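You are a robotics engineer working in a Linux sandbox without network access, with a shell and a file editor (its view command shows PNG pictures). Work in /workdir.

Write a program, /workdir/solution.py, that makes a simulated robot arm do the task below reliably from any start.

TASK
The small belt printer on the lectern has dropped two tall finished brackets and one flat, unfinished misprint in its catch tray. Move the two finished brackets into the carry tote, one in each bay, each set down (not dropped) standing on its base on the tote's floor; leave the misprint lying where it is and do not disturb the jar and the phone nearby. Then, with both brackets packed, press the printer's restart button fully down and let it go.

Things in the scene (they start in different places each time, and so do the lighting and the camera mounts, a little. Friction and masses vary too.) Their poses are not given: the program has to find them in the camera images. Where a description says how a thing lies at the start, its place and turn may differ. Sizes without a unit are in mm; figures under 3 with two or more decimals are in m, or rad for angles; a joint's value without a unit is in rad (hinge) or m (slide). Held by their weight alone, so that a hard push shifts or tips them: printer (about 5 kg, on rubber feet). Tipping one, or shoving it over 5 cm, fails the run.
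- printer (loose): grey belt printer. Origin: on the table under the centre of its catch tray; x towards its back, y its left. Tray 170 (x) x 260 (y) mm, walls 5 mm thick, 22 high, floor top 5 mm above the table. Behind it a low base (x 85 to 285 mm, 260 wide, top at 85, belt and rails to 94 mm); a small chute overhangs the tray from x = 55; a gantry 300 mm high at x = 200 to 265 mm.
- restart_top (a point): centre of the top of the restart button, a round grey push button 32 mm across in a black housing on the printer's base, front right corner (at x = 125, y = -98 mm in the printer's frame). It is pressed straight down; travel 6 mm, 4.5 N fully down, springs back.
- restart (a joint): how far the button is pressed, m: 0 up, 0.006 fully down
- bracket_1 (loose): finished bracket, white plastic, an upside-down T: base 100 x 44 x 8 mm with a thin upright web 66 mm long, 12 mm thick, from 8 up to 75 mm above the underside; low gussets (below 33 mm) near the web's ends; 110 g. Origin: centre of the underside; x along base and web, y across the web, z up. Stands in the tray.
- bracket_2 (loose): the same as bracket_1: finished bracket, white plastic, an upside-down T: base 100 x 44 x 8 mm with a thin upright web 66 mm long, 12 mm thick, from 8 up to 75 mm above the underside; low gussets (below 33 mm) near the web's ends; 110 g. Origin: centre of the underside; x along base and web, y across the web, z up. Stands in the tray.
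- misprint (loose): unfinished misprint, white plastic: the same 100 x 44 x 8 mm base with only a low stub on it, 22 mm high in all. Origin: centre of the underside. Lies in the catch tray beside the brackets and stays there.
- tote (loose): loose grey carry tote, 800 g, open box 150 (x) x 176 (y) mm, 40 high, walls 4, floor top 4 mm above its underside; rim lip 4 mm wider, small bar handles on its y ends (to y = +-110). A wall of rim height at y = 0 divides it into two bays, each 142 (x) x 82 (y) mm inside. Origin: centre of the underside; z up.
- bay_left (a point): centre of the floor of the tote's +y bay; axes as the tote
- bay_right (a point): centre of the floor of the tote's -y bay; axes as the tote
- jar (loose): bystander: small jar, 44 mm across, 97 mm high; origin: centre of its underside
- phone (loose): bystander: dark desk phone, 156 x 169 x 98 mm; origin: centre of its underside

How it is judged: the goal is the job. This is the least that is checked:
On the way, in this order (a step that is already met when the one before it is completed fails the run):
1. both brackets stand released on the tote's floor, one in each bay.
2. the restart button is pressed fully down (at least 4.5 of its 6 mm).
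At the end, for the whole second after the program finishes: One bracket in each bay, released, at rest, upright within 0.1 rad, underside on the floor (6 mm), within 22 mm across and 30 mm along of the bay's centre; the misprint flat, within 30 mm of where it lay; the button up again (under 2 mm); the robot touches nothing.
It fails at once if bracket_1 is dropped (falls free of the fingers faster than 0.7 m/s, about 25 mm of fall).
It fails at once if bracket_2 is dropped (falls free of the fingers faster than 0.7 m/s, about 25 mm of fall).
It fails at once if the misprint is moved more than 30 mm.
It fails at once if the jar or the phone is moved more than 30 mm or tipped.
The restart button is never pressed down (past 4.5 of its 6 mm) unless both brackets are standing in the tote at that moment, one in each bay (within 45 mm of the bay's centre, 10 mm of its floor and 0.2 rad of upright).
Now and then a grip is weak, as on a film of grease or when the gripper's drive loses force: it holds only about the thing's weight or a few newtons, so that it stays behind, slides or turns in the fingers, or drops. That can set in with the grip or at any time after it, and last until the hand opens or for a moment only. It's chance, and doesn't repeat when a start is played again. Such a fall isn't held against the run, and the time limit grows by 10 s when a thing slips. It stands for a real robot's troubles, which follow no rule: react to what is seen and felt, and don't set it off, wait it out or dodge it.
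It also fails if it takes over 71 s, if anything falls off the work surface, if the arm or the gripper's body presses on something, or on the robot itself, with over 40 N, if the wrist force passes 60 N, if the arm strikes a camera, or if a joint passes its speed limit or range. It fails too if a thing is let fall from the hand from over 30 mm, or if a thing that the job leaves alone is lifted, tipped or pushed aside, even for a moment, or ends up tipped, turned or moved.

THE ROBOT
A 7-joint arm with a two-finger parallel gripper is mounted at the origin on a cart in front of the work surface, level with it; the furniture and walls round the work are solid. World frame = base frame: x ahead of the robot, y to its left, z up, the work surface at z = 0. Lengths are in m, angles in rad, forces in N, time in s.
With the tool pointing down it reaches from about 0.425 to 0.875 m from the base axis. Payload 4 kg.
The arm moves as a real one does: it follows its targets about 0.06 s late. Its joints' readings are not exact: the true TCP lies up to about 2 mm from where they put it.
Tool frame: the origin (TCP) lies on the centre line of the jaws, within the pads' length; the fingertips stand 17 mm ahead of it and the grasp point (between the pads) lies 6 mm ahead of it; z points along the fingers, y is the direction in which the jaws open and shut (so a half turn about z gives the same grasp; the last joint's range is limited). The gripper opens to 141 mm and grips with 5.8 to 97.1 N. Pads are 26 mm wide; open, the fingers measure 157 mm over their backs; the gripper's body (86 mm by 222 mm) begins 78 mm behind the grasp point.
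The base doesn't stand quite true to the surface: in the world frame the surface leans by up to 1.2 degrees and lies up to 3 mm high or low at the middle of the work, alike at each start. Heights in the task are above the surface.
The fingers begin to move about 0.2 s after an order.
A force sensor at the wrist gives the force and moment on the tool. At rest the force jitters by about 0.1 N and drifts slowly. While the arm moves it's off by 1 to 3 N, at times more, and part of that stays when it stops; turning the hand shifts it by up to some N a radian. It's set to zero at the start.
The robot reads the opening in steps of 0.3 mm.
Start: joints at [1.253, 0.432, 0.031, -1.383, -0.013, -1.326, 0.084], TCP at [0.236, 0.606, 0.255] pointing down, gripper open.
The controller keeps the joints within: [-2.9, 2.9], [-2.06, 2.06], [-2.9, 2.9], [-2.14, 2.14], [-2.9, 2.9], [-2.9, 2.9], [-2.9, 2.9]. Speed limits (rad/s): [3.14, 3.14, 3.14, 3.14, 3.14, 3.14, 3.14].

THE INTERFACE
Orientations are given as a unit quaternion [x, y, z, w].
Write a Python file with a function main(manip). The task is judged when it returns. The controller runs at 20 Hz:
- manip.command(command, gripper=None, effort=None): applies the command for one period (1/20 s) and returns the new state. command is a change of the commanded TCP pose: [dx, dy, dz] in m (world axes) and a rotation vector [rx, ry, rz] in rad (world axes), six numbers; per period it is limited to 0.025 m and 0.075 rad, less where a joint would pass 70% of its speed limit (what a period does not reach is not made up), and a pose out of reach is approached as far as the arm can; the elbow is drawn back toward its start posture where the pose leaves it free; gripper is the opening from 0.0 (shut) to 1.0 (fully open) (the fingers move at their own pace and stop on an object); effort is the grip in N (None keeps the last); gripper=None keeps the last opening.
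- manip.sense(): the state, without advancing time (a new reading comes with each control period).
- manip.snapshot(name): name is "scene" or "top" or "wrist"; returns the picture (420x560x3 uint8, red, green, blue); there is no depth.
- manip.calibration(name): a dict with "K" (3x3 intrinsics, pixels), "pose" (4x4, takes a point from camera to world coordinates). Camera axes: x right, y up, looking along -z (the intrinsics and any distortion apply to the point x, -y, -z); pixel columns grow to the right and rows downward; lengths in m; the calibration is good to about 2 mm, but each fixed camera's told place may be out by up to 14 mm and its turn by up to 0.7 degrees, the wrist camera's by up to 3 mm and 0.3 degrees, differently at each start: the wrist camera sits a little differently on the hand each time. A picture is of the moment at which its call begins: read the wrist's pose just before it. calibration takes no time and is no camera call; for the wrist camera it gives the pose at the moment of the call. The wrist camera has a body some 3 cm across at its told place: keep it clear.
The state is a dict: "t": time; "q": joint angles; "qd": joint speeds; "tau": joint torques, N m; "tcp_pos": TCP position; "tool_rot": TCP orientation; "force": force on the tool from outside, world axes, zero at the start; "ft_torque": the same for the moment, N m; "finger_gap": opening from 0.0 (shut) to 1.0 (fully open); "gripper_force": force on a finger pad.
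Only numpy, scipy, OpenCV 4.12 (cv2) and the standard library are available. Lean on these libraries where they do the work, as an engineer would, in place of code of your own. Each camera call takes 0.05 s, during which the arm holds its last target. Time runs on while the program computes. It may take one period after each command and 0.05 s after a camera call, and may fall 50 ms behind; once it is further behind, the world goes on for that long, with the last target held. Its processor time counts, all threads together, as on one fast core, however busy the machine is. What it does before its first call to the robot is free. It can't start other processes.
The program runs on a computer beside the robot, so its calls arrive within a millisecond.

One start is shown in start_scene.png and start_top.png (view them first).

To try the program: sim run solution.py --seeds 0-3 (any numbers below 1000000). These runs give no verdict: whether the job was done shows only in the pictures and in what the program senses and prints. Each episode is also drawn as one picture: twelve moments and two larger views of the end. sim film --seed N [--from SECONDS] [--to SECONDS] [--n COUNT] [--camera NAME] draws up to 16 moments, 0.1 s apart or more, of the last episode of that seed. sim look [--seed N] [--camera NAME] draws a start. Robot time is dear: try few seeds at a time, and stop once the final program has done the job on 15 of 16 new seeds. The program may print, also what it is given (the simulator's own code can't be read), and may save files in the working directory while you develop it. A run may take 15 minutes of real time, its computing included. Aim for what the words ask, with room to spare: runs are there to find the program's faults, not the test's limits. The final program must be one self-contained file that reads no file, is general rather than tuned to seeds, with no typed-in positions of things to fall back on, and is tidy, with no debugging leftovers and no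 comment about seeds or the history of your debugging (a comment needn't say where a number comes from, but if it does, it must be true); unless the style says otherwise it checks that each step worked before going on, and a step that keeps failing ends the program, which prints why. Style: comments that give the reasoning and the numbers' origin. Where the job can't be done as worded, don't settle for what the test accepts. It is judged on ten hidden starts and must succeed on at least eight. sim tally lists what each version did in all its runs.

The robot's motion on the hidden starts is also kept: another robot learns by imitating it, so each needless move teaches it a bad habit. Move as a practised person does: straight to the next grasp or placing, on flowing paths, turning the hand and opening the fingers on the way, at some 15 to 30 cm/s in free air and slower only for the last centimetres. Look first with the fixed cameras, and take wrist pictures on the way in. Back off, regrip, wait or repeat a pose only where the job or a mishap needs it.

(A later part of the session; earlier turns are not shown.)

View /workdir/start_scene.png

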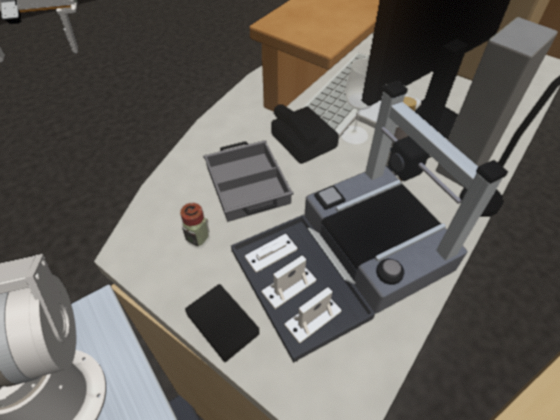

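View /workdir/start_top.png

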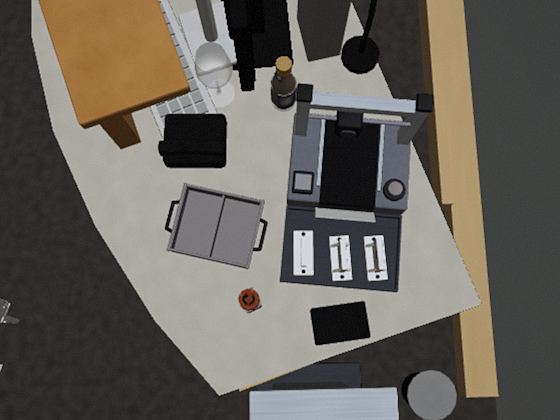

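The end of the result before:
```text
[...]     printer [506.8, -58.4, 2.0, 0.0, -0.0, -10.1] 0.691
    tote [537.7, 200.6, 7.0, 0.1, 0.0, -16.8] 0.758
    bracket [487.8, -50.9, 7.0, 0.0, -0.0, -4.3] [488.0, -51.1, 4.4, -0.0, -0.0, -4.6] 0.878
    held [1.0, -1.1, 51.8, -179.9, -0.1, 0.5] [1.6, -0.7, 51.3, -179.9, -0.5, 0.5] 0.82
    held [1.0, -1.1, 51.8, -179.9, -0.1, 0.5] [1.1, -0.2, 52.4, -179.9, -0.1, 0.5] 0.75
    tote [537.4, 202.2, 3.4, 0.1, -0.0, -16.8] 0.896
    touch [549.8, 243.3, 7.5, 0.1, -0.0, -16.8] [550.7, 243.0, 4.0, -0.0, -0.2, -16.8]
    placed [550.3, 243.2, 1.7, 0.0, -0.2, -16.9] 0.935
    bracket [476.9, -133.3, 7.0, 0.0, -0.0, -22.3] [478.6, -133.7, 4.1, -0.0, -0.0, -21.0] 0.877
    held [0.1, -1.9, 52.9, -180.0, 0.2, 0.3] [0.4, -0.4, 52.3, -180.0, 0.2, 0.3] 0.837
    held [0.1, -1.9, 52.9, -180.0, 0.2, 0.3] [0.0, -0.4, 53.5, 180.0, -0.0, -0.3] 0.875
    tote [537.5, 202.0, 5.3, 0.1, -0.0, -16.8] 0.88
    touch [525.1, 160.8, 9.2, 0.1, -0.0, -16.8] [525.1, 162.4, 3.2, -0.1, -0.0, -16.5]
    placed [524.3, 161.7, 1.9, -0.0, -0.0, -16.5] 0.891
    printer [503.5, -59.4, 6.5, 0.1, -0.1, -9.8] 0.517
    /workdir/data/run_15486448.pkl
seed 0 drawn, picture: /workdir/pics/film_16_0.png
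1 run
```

View /workdir/pics/film_16_0.png

```bash
cd /workdir; cat > dev/show.py <<'E'
import sys,pickle,numpy as np,cv2
np.set_printoptions(precision=1,suppress=True,linewidth=200)
shots,log=pickle.load(open(sys.argv[1],'rb'))
a,b=map(float,sys.argv[2:4])
for d,g,s in log:
    if a<=s['t']<=b: print('%.2f'%s['t'],d[:3]*1e3,np.array(s['tcp_pos'])*1e3,'F',s['force'],'M',(s['ft_torque']*100),'g',g if g is None else round(g*141),round(s['finger_gap']*141,1),round(s['gripper_force'],1))
ims=[]
for n,s,c,im in shots[3:]:
    if len(sys.argv)>4 and not a<=s['t']<=b: continue
    im=np.ascontiguousarray(im[...,::-1]);cv2.putText(im,'%.2f'%s['t'],(5,410),0,.8,(0,0,255),2);ims.append(im)
ims=ims[:16]
while len(ims)%4: ims.append(ims[0]*0)
if ims: cv2.imwrite('m.png',np.vstack([np.hstack(ims[i:i+4]) for i in range(0,len(ims),4)]))
E
python3 dev/show.py data/run_15486448.pkl 4 10; python3 dev/show.py data/run_15486448.pkl 19.5 22
```

View /workdir/m.png

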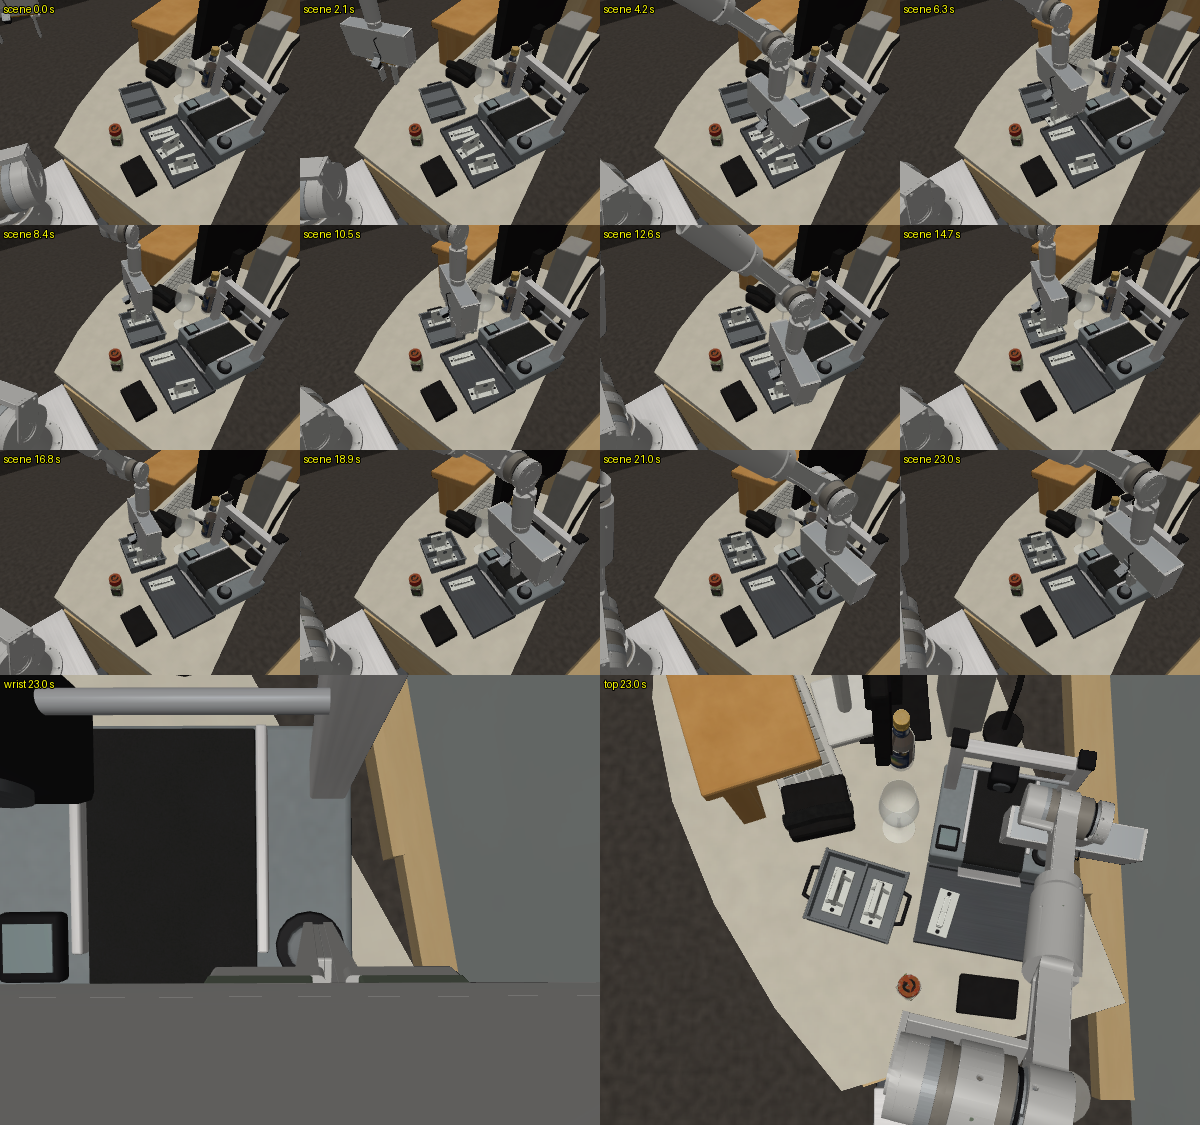

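```text
4.03 [ 0.   0.  -6.5] [489.  -51.3 109.2] F [ 0.2 -0.7  0.9] M [-4.  -3.  -1.1] g 46 46.0 0.0
4.08 [ 0.   0.  -6.7] [488.6 -51.5 102.4] F [ 1.  -1.8  0.3] M [-3.8 -4.3 -2.1] g 46 46.0 0.0
4.13 [ 0.   0.  -6.7] [488.3 -51.7  95.5] F [ 0.9 -2.7  0. ] M [-3.  -3.2 -0.5] g 46 46.0 0.0
4.18 [ 0.   0.  -6.5] [488.1 -51.9  88.6] F [ 1.1 -2.  -0.2] M [-3.2 -4.5 -0.8] g 46 46.0 0.0
4.23 [ 0.  0. -6.] [487.9 -52.1  82.1] F [ 0.9 -1.6  0.1] M [-3.9 -3.9 -1.3] g 46 46.0 0.0
4.28 [ 0.   0.  -5.3] [487.7 -52.3  76. ] F [ 0.9 -0.9 -0.5] M [-2.5 -4.5 -0.2] g 46 46.0 0.0
4.33 [ 0.   0.  -4.5] [487.5 -52.7  70.6] F [ 0.5 -0.9 -0.4] M [-3.1 -4.7 -1.1] g 46 46.0 0.0
4.38 [ 0.   0.  -3.5] [487.4 -53.2  66. ] F [ 0.1 -0.5 -0.7] M [-3.  -4.9 -0.8] g 46 46.0 0.0
4.43 [ 0.   0.  -2.5] [487.3 -53.9  62.5] F [ 0.5 -0.6 -0.6] M [-2.4 -4.9 -1.1] g 46 46.0 0.0
4.48 [ 0.   0.  -1.6] [487.2 -54.7  60. ] F [ 0.7 -2.  -0.8] M [-17.6  -4.4  -1.1] g 46 46.0 0.0
4.53 [ 0.   0.  -0.8] [487.2 -54.3  58.4] F [ 0.9 -0.5 -0.9] M [-4.1 -4.7 -0.3] g 0 46.0 0.0
4.58 [ 0.   0.  -0.1] [487.4 -53.7  57.6] F [ 1.1 -0.8 -0.5] M [-2.7 -5.2 -0.6] g 0 46.0 0.0
4.63 [0. 0. 0.] [487.5 -53.2  57.4] F [ 1.  -0.8  0.2] M [-3.7 -3.2 -0.8] g 0 46.0 0.0
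4.68 [0. 0. 0.] [487.6 -52.6  57.2] F [ 0.5 -1.4  0.3] M [-3.4 -4.4 -0.9] g 0 46.0 0.0
4.73 [0. 0. 0.] [487.5 -52.2  57. ] F [ 1.  -1.1  0.1] M [-3.4 -4.2 -1.2] g 0 42.9 0.0
4.78 [0. 0. 0.] [487.5 -52.1  56.8] F [ 0.7 -1.  -0.2] M [-3.5 -4.3 -0.5] g 0 37.1 0.0
4.83 [0. 0. 0.] [487.4 -52.1  56.6] F [ 0.8 -1.1 -0. ] M [-4.4 -5.6 -1.6] g 0 30.5 0.0
4.88 [0. 0. 0.] [487.3 -52.   56.5] F [ 0.8 -1.   0.1] M [-4.3 -4.1 -0.7] g 0 23.5 0.0
4.93 [0. 0. 0.] [487.2 -52.   56.3] F [ 1.  -0.7 -0. ] M [-3.1 -4.7 -1.7] g 0 16.6 0.0
4.98 [0. 0. 0.] [487.2 -52.   56.2] F [ 1.  -0.5  1.9] M [ 1.5 -1.7 -1.6] g 0 11.9 40.0
5.03 [0.  0.  0.2] [487.2 -52.   56.3] F [ 0.9 -1.  -0.2] M [-0.7 -7.9 -0.9] g 0 11.9 40.0
5.08 [0.  0.  1.1] [487.1 -52.   56.4] F [ 0.6 -1.  -1.8] M [-3.4 -0.5 -1. ] g 0 11.9 40.0
5.13 [0.  0.  2.2] [487.5 -52.1  57.4] F [ 1.  -1.3 -2.2] M [ -4.  -12.8  -1.9] g 0 11.9 40.0
5.18 [0.  0.  3.4] [486.7 -52.2  59.3] F [ 1.4 -1.5 -2.1] M [ -3.2 -10.1  -0.8] g 0 11.9 40.0
5.23 [0.  0.  4.6] [485.1 -52.3  62.2] F [ 0.6 -2.  -2.2] M [-10.    0.2  -1.8] g 0 11.9 40.0
5.28 [0.  0.  5.6] [484.3 -51.8  66.6] F [ 0.8 -1.6 -2.4] M [-7.1  0.2 -0.5] g 0 11.9 40.0
5.33 [0.  0.  6.3] [484.6 -51.   72.4] F [ 0.7 -0.8 -2.1] M [-0.2 -2.7 -0.8] g 0 11.9 40.0
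5.38 [0.  0.  6.7] [485.7 -50.9  79.1] F [ 0.6 -0.4 -1.5] M [-2.8 -2.8 -1.6] g 0 11.9 40.0
5.43 [0.  0.  6.7] [487.  -51.1  86.4] F [ 1.2 -0.7 -1.2] M [-3.4 -9.4 -1.9] g 0 11.9 40.0
5.48 [0.  0.  6.3] [487.4 -51.4  93.5] F [ 0.7 -1.5 -0.7] M [-3.1 -5.6 -1.8] g 0 11.9 40.0
5.53 [0.  0.  5.6] [487.6 -51.6 100.2] F [ 1.1 -1.2 -0.3] M [-4.7 -4.5 -1.2] g 0 11.9 40.0
5.58 [0.  0.  4.6] [487.7 -51.8 106. ] F [ 0.5 -1.   0. ] M [-4.4 -4.8 -0.5] g 0 11.9 40.0
5.68 [0.1 0.3 3.4] [488.4 -51.9 112. ] F [ 2.6 -0.5 -1.5] M [ -0.8 -19.6  -0.6] g 0 11.9 40.0
5.73 [0.3 1.4 2.2] [487.1 -52.  113.9] F [ 1.  -1.3 -0.6] M [-4.1 -1.1 -0.8] g 0 11.9 40.0
5.78 [0.6 2.9 1.1] [486.3 -52.2 116.4] F [ 0.5 -2.5 -0.1] M [-10.9   0.9  -1.3] g 0 11.9 40.0
5.83 [1.  4.7 0.3] [486.9 -50.4 117.7] F [ 0.6 -3.4 -0.7] M [-24.8   0.4  -0.4] g 0 11.9 40.0
5.88 [1.4 6.5 0.1] [488.4 -45.4 118.1] F [ 0.6 -2.9  0. ] M [-15.4  -1.3  -1. ] g 0 11.9 40.0
5.93 [1.7 8.2 0.2] [490.6 -38.8 118.2] F [ 1.6 -1.5 -0.7] M [-14.4  -2.1  -1.4] g 0 11.9 40.0
5.98 [2.1 9.8 0.2] [492.7 -30.6 118.7] F [ 1.3 -1.9 -0.4] M [-14.4  -3.   -1.1] g 0 11.9 40.0
6.03 [ 2.4 11.1  0.3] [494.8 -20.7 119.3] F [ 0.9 -2.1 -1. ] M [-14.6  -1.8  -0.7] g 0 11.9 40.0
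6.08 [ 2.6 12.1  0.3] [497.4  -9.5 120.4] F [ 0.6 -0.9 -1.1] M [-10.4   0.6  -0.9] g 0 11.9 40.0
6.13 [ 2.7 12.7  0.3] [500.3   2.7 121.2] F [ 0.1 -1.7 -0.7] M [-9.9 -3.7 -1.3] g 0 11.9 40.0
6.18 [ 2.7 12.8  0.3] [503.1  15.6 121.7] F [ 0.3 -1.4  0.2] M [-5.7 -3.5 -1.1] g 0 11.9 40.0
6.23 [ 2.7 12.8  0.3] [505.8  28.7 122.1] F [-0.2 -1.6 -0.6] M [-4.3 -3.7 -1.4] g 0 11.9 40.0
6.28 [ 2.7 12.8  0.3] [508.6  41.7 122.5] F [-0.8 -1.4 -0.8] M [-4.5 -3.6 -1.4] g 0 11.9 40.0
6.33 [ 2.7 12.8  0.3] [511.3  54.6 122.8] F [-0.2 -2.   0. ] M [-4.3 -3.5 -0.6] g 0 11.9 40.0
6.38 [ 2.7 12.8  0.3] [514.1  67.5 123.2] F [ 0.6 -1.5 -1.1] M [-4.4 -3.1 -1.6] g 0 11.9 40.0
6.43 [ 2.7 12.8  0.3] [516.8  80.3 123.5] F [-0.1 -1.3 -1.6] M [-4.1 -3.2 -1. ] g 0 11.9 40.0
6.48 [ 2.7 12.8  0.3] [519.5  93.1 123.8] F [-0.3 -1.7 -1.2] M [-5.  -4.  -1.5] g 0 11.9 40.0
6.53 [ 2.7 12.8  0.3] [522.2 105.9 124.1] F [-0.5 -2.2 -0.7] M [-4.5 -4.4 -1.2] g 0 11.9 40.0
6.58 [ 2.7 12.8  0.3] [524.9 118.8 124.4] F [-0.  -2.1 -1.2] M [-4.3 -2.9 -1.6] g 0 11.9 40.0
6.63 [ 2.7 12.8  0.3] [527.7 131.6 124.8] F [ 0.5 -1.2 -1.1] M [-5.  -2.6 -1.1] g 0 11.9 40.0
6.68 [ 2.7 12.8  0.3] [530.4 144.4 125.1] F [ 2.6 -1.6 -0.3] M [-5.2 -3.1 -1.8] g 0 11.9 40.0
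6.73 [ 2.7 12.8  0.3] [533.1 157.2 125.4] F [ 0.5 -1.8 -0.6] M [-4.7 -3.5 -0.8] g 0 11.9 40.0
6.78 [ 2.7 12.7  0.3] [535.8 170.  125.7] F [ 0.5 -1.7 -1.4] M [-5.  -2.6 -1.3] g 0 11.9 40.0
6.83 [ 2.6 12.1  0.3] [538.5 182.7 126. ] F [ 1.4 -1.6 -0.3] M [-1.8 -4.3 -1. ] g 0 11.9 40.0
6.88 [ 2.4 11.1  0.3] [541.1 195.1 126.3] F [ 1.8 -1.   0.4] M [-0.7 -7.1 -0.7] g 0 11.9 40.0
6.93 [2.1 9.8 0.2] [543.3 207.  126.6] F [ 1.2 -0.7 -0.1] M [-0.5 -7.8 -1.6] g 0 11.9 40.0
6.98 [1.7 8.2 0.2] [544.9 218.2 126.8] F [ 1.7 -0.7 -0.5] M [ 0.5 -8.8 -1.5] g 0 11.9 40.0
7.03 [1.4 6.5 0.1] [545.8 228.6 127. ] F [ 1.6 -1.  -0.3] M [ 4.7 -4.3 -0.4] g 0 11.9 40.0
7.08 [1.  4.7 0.1] [546.9 236.2 127. ] F [ 1.3  1.1 -0.9] M [19.5 -4.7 -0.2] g 0 11.9 40.0
7.18 [ 0.6  3.  -0.1] [548.2 240.6 126.6] F [-0.  -0.5 -0.7] M [ 0.8  1.2 -1.6] g 0 11.9 40.0
7.23 [ 0.2  1.7 -0.8] [548.1 240.  126.1] F [ 0.6 -0.8 -0.5] M [-5.8  1.  -1.1] g 0 11.9 40.0
7.28 [-0.   0.7 -1.9] [548.9 240.  124.9] F [ 0.9 -1.1 -0.4] M [-4.7 -2.  -1.2] g 0 11.9 40.0
7.33 [-0.1  0.4 -2.9] [550.1 240.2 123.2] F [ 0.6 -1.3 -0.8] M [-5.3 -0.1 -1.3] g 0 11.9 40.0
7.38 [-0.1  0.3 -3.6] [552.  240.6 121. ] F [ 1.2 -2.3  0.3] M [-16.8  -7.5  -1.8] g 0 11.9 40.0
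7.43 [-0.   0.1 -4.1] [552.6 241.7 117.6] F [ 1.3 -0.4 -0. ] M [ -0.8 -10.7  -1.1] g 0 11.9 40.0
7.48 [ 0.   0.  -4.8] [552.  242.2 112.9] F [ 0.9 -0.5 -0.6] M [-2.8 -3.1 -1.7] g 0 11.9 40.0
7.53 [ 0.   0.  -5.5] [551.4 242.4 107.6] F [ 0.9 -0.6 -0.7] M [-3.2 -2.3 -1.2] g 0 11.9 40.0
7.58 [ 0.   0.  -5.8] [551.  242.3 101.7] F [ 1.6 -1.1 -1.1] M [-4.7 -4.5 -0.6] g 0 11.9 40.0
7.63 [ 0.   0.  -5.8] [550.6 242.2  95.5] F [ 0.5 -1.2 -1.1] M [-4.3 -3.2 -1.5] g 0 11.9 40.0
7.68 [ 0.   0.  -5.5] [550.3 242.   89.4] F [-0.  -1.5 -0.9] M [-6.8 -5.  -1.2] g 0 11.9 40.0
7.73 [ 0.   0.  -4.8] [549.9 242.   83.7] F [ 0.6 -0.5 -1.1] M [-3.9 -4.7 -0.9] g 0 11.9 40.0
7.78 [ 0.  0. -4.] [549.7 242.1  78.6] F [ 1.2 -0.7 -1.9] M [-3.5 -3.9 -1.1] g 0 11.9 40.0
7.83 [ 0.  0. -3.] [549.5 242.1  74.5] F [ 0.8 -0.9 -1.4] M [-3.5 -4.7 -0.8] g 0 11.9 40.0
7.88 [ 0.   0.  -1.9] [549.4 242.2  71.4] F [ 0.9 -1.1 -1.2] M [-4.5 -4.9 -0.8] g 0 11.9 40.0
7.93 [ 0.   0.  -1.9] [549.4 242.2  69.5] F [ 0.8 -0.6 -0.9] M [-5.  -3.1 -1.6] g 0 11.9 40.0
7.98 [ 0.   0.  -1.2] [549.6 242.3  67.9] F [ 0.8 -1.3 -1.4] M [-3.2 -7.5 -1.5] g 0 11.9 40.0
8.03 [ 0.  0. -1.] [549.5 242.4  66.7] F [ 0.6 -1.5 -1.3] M [-5.1 -3.6 -1.2] g 0 11.9 40.0
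8.08 [ 0.  0. -1.] [549.6 242.4  65.7] F [ 1.1 -1.  -0.9] M [-5.  -4.6 -1.4] g 0 11.9 40.0
8.13 [ 0.  0. -1.] [549.6 242.4  64.8] F [ 1.  -1.3 -1.2] M [-4.6 -4.8 -1.5] g 0 11.9 40.0
8.18 [ 0.  0. -1.] [549.6 242.5  63.9] F [ 0.9 -1.1 -0.8] M [-4.4 -4.3 -2.1] g 0 11.9 40.0
8.23 [ 0.  0. -1.] [549.6 242.5  62.9] F [ 0.9 -1.1 -0.6] M [-4.5 -4.3 -0.9] g 0 11.9 40.0
8.28 [ 0.  0. -1.] [549.6 242.5  61.9] F [ 0.9 -1.2 -1.1] M [-4.2 -4.  -1.2] g 0 11.9 40.0
8.33 [ 0.  0. -1.] [549.5 242.4  60.8] F [ 1.  -1.9 -0.8] M [-5.5 -3.3 -1.8] g 0 11.9 40.0
8.38 [ 0.  0. -1.] [549.5 242.4  59.8] F [ 0.6 -1.2 -0.7] M [-5.6 -4.9 -1.9] g 0 11.9 40.0
8.43 [ 0.  0. -1.] [549.5 242.4  58.8] F [ 0.5 -1.5 -0.9] M [-5.  -5.4 -1.3] g 0 11.9 40.0
8.48 [ 0.  0. -1.] [549.5 242.4  57.8] F [ 0.9 -1.3 -0.7] M [-4.9 -5.2 -1.7] g 0 11.9 40.0
8.53 [ 0.  0. -1.] [549.5 242.4  56.7] F [ 0.9 -0.9 -1. ] M [-4.2 -3.4 -1.9] g 0 11.9 40.0
8.58 [ 0.  0. -1.] [549.5 242.3  55.9] F [ 1.4 -1.4  4.1] M [10.2 16.6 -1.1] g 0 11.9 40.0
8.63 [0. 0. 0.] [549.6 242.3  55.8] F [ 1.1 -1.3  6.3] M [17.7 19.  -2.6] g 46 11.9 40.0
8.68 [0. 0. 0.] [549.6 242.3  55.8] F [ 0.8 -1.   7.3] M [25.7 20.9 -2.2] g 46 11.9 40.0
8.73 [0. 0. 0.] [549.6 242.3  55.8] F [ 1.2 -0.9  8.9] M [28.8 24.4 -2.6] g 46 11.9 40.0
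8.78 [0. 0. 0.] [549.6 242.3  55.7] F [ 0.6 -0.9 10.5] M [29.5 37.6 -1. ] g 46 11.9 40.0
8.83 [0. 0. 0.] [550.1 242.4  54.5] F [ 0.6 -1.3 -1.6] M [-6.4 -2.5 -1.3] g 46 15.0 0.0
8.88 [0. 0. 0.] [549.6 242.4  54.3] F [ 0.3 -1.2  0.6] M [-4.5 -0.7 -1.4] g 46 20.8 0.0
8.93 [0. 0. 0.] [549.5 242.4  53.8] F [ 1.4 -0.6 -1.5] M [  2.3 -18.2  -1.2] g 46 27.4 0.0
8.98 [0.  0.  0.2] [549.3 242.2  53.7] F [ 0.3 -1.6  0.8] M [-6.7 -1.  -0.9] g 46 34.3 0.0
9.03 [0.  0.  1.1] [549.4 242.2  53.5] F [ 0.6 -1.5  0.4] M [-6.9 -0.1 -0.4] g 46 41.0 0.0
9.08 [0.  0.  2.4] [549.4 242.2  53.7] F [ 1.2 -1.  -0.5] M [ -1.2 -13.1  -1.1] g 46 44.3 0.0
9.13 [0.  0.  3.7] [548.3 241.7  55. ] F [ 1.1 -1.2 -0.7] M [-3.2 -5.  -1.3] g 46 45.4 0.0
9.18 [0. 0. 5.] [547.  241.   58.1] F [ 0.4 -1.7 -1.1] M [-6.1 -1.4 -1.2] g 46 45.7 0.0
9.23 [0.  0.  6.2] [546.3 240.6  63.1] F [ 0.2 -1.3 -1.6] M [-7.2  0.2 -1.8] g 46 46.0 0.0
9.28 [0.  0.  7.1] [546.7 240.8  69.9] F [ 0.9 -1.6 -0.9] M [-5.7 -2.3 -1.8] g 46 46.0 0.0
9.33 [0.  0.  7.7] [547.7 241.3  77.8] F [ 1.8 -1.2 -1.2] M [-2.5 -9.9 -1.5] g 46 46.0 0.0
9.38 [0.  0.  7.9] [548.4 241.7  86.3] F [ 0.9 -1.4  0.4] M [-4.1 -5.1 -1.6] g 46 46.0 0.0
9.43 [0.  0.  7.7] [548.8 241.9  94.8] F [ 1.2 -0.7  0.9] M [-3.2 -4.8 -0.8] g 46 46.0 0.0
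9.48 [0.  0.  7.1] [549.  242.  102.8] F [ 0.5 -1.3  0.9] M [-5.8 -4.8 -2.2] g 46 46.0 0.0
9.53 [0.  0.  6.2] [549.1 242.  110.2] F [ 1.3 -1.2 -0.1] M [-5.2 -3.6 -1.1] g 46 46.0 0.0
9.63 [-0.1 -0.3  5. ] [550.1 242.5 118.8] F [ 3.  -0.8 -0.4] M [  0.4 -19.6  -0.6] g 46 46.0 0.0
9.68 [-0.3 -1.4  3.7] [548.6 241.9 121.2] F [ 0.7 -1.1 -0.9] M [-2.3  2.3 -1.1] g 46 46.0 0.0
9.73 [-0.6 -3.   2.4] [548.1 241.1 125.2] F [ 0.6 -1.   0.6] M [-4.8 -1.4 -1.5] g 46 46.0 0.0
9.78 [-0.9 -4.8  1.2] [548.  240.2 128.4] F [ 0.4 -1.1 -0.2] M [-5.7  0.3 -1.7] g 46 46.0 0.0
9.83 [-1.3 -6.7  0.3] [547.7 238.8 130.8] F [1.6 1.5 1.6] M [ 19.  -12.5  -0.4] g 46 46.0 0.0
9.88 [-1.6 -8.4  0.1] [546.  232.8 131.5] F [0.5 0.7 0.2] M [15.9 -3.4 -1.9] g 46 46.0 0.0
9.93 [ -1.9 -10.1   0.1] [544.3 223.3 131.2] F [ 0.2  0.7 -0.9] M [ 5.3 -5.6 -1.4] g 46 46.0 0.0
9.98 [ -2.2 -11.4   0.2] [542.5 212.  131.1] F [-0.2  0.9 -0.8] M [ 3.2 -6.7 -1.2] g 46 46.0 0.0
19.53 [ 0.   0.  -2.6] [ 618.9 -177.6  144.5] F [ 0.4 -1.1 -0.3] M [ 2.9 24.3 -1.3] g 0 0.6 0.0
19.58 [ 0.   0.  -1.7] [ 619.2 -175.4  141.4] F [ 1.3 -0.9 -0.5] M [ 1.6 24.5 -0.9] g 0 0.6 0.0
19.63 [ 0.   0.  -0.8] [ 619.3 -174.4  139.4] F [ 1.3  0.5 -0.2] M [11.4 20.   0.6] g 0 0.6 0.0
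19.68 [ 0.   0.  -0.8] [ 618.8 -175.3  138.3] F [ 0.5 -0.8 -0.2] M [-0.2 25.6 -2.1] g 0 0.6 0.0
19.73 [ 0.   0.  -0.6] [ 618.6 -176.3  137.6] F [ 0.8 -1.1  0.6] M [ 0.4 23.1 -1.7] g 0 0.6 0.0
19.78 [ 0.   0.  -0.6] [ 618.3 -177.1  137. ] F [ 1.2 -0.9  0.4] M [-0.1 23.6 -1.9] g 0 0.6 0.0
19.83 [ 0.   0.  -0.6] [ 618.  -177.8  136.4] F [ 0.7 -0.9  0.1] M [ 2.9 22.3 -1.9] g 0 0.6 0.0
19.88 [ 0.   0.  -0.6] [ 617.7 -178.6  135.8] F [ 0.5 -1.1  0.2] M [-0.1 24.1 -1.4] g 0 0.6 0.0
19.93 [ 0.   0.  -0.6] [ 617.5 -179.3  135.2] F [ 0.8 -0.9  0.1] M [-0.1 24.1 -2. ] g 0 0.6 0.0
19.98 [ 0.   0.  -0.6] [ 617.3 -179.9  134.6] F [ 0.7 -1.3  0.3] M [ 0.6 23.1 -2.4] g 0 0.6 0.0
20.03 [ 0.   0.  -0.6] [ 617.1 -180.4  134. ] F [ 1.  -1.1  0.2] M [ 0.9 24.  -1.3] g 0 0.6 0.0
20.08 [ 0.   0.  -0.6] [ 616.9 -180.8  133.3] F [ 0.7 -1.   0.1] M [ 1.2 23.6 -0.9] g 0 0.6 0.0
20.13 [ 0.   0.  -0.6] [ 616.8 -181.1  132.7] F [ 0.9 -1.2  0.4] M [ 0.8 23.8 -1.1] g 0 0.6 0.0
20.18 [ 0.   0.  -0.6] [ 616.8 -181.1  132.1] F [ 0.8 -1.4  0.4] M [-2.2 24.4 -2.9] g 0 0.6 0.0
20.23 [ 0.   0.  -0.6] [ 617.  -180.5  131.5] F [ 0.8 -1.1  0.1] M [ 1.6 23.1 -1.4] g 0 0.6 0.0
20.28 [ 0.   0.  -0.6] [ 617.1 -180.   130.9] F [ 0.6 -1.3  0.9] M [-4.3 25.  -3.4] g 0 0.6 0.3
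20.33 [ 0.   0.  -0.6] [ 617.2 -180.   130.4] F [ 0.4 -1.2  1.9] M [-4.7 32.  -1.9] g 0 0.6 0.7
20.38 [ 0.   0.  -0.6] [ 617.2 -180.   129.9] F [ 0.3 -1.6  2. ] M [-15.4  34.8  -5.2] g 0 0.6 0.8
20.43 [ 0.   0.  -0.6] [ 617.2 -179.9  129.4] F [ 0.1 -1.8  2.3] M [-19.9  36.5   1.3] g 0 0.6 0.9
20.48 [ 0.   0.  -0.6] [ 617.2 -179.9  128.8] F [-0.3 -2.3  2.5] M [-29.4  39.4  -7.6] g 0 0.6 1.1
20.53 [ 0.   0.  -0.6] [ 617.3 -179.8  128.2] F [-0.1 -2.5  2.8] M [-34.9  43.3  -7.7] g 0 0.6 1.2
20.58 [ 0.   0.  -0.6] [ 617.3 -179.8  127.6] F [-0.3 -2.6  3.2] M [-40.7  45.5  -8.5] g 0 0.6 1.4
20.63 [ 0.   0.  -0.6] [ 617.3 -179.8  127. ] F [-0.5 -3.3  3.2] M [-46.2  47.8  -9.1] g 0 0.6 1.5
20.68 [ 0.   0.  -0.6] [ 617.3 -179.8  126.5] F [-0.5 -3.4  3.7] M [-51.8  49.7 -11. ] g 0 0.6 1.7
20.73 [ 0.   0.  -0.6] [ 617.3 -179.8  125.9] F [-1.1 -3.1  3.8] M [-56.1  52.1 -11.3] g 0 0.6 1.8
20.78 [ 0.   0.  -0.6] [ 617.3 -179.8  125.3] F [-1.4 -3.6  4.4] M [-56.5  53.4 -11.8] g 0 0.6 2.0
20.83 [ 0.   0.  -0.6] [ 617.3 -179.8  124.7] F [-1.3 -3.4  5.2] M [-54.8  55.3 -11.7] g 0 0.6 2.1
20.88 [ 0.   0.  -0.6] [ 617.3 -179.9  124.4] F [-2.6 -2.6  9. ] M [-37.6  74.3  -9.9] g 0 0.6 4.2
20.93 [ 0.   0.  -0.6] [ 617.4 -179.9  124.3] F [-3.7 -2.  11.6] M [-25.4  90.5  -8.1] g 0 0.6 5.8
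20.98 [0. 0. 0.] [ 617.4 -179.9  124.2] F [-4.5 -1.6 13.8] M [-16.9  99.1  -8.4] g 0 0.6 6.7
21.03 [0. 0. 0.] [ 617.4 -179.9  124.2] F [-4.6 -1.2 14.1] M [-14.1 103.9  -7.5] g 0 0.6 6.9
21.08 [0. 0. 0.] [ 617.4 -179.9  124.2] F [-4.9 -1.3 14.3] M [-10.6 107.6  -6.7] g 0 0.6 7.0
21.13 [0. 0. 0.] [ 617.4 -179.9  124.1] F [-5.  -0.9 14.7] M [ -7.8 110.9  -6. ] g 0 0.6 7.3
21.18 [0.  0.  0.3] [ 617.4 -180.   124.1] F [-5.4 -0.6 15.3] M [ -5.6 114.9  -6.5] g 0 0.6 7.5
21.23 [0.  0.  1.4] [ 617.4 -180.   124.1] F [-5.1 -0.7 15.5] M [ -4.9 115.9  -6.7] g 0 0.6 7.6
21.28 [0.  0.  2.8] [ 617.4 -180.   124.1] F [-3.7 -0.9 14.6] M [-12.9  81.1  -5.8] g 0 0.6 7.2
21.33 [0.  0.  4.2] [ 617.2 -179.8  124.7] F [ 1.8 -3.9  3.7] M [-68.2  -6.4 -11. ] g 0 0.6 2.1
21.38 [0.  0.  5.3] [ 617.1 -179.6  126.9] F [ 1.4 -3.8  1.6] M [-69.3  -4.4 -11.7] g 0 0.6 1.5
21.43 [0.  0.  5.9] [ 616.3 -178.2  131.1] F [ 2.8 -2.9  0.2] M [-19.4   0.6  -5.2] g 0 0.6 0.0
21.48 [0.  0.  5.9] [ 614.9 -176.4  136.2] F [-0.2 -1.  -0.8] M [ 3.2 31.1 -1.5] g 0 0.6 0.0
21.53 [0.  0.  5.3] [ 615.5 -175.5  142.7] F [-0.3 -0.3  0.5] M [ 1.8 25.1 -1.8] g 0 0.6 0.0
21.58 [0.  0.  4.2] [ 616.7 -174.9  149.4] F [ 0.3 -0.5  0.6] M [ 0.6 19.8 -1.4] g 0 0.6 0.0
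21.63 [0.  0.  2.8] [ 617.7 -174.4  155. ] F [ 1.2 -0.9  1.1] M [ 0.3 19.8 -2.1] g 0 0.6 0.0
21.68 [0.  0.  1.4] [ 618.4 -173.8  158.8] F [1.3 0.8 1.1] M [11.3 18.2  1.3] g 0 0.6 0.0
21.73 [0.  0.  0.3] [ 618.5 -174.3  161. ] F [ 1.2 -0.5  1. ] M [ 2.9 20.2 -1.2] g 0 0.6 0.0
```

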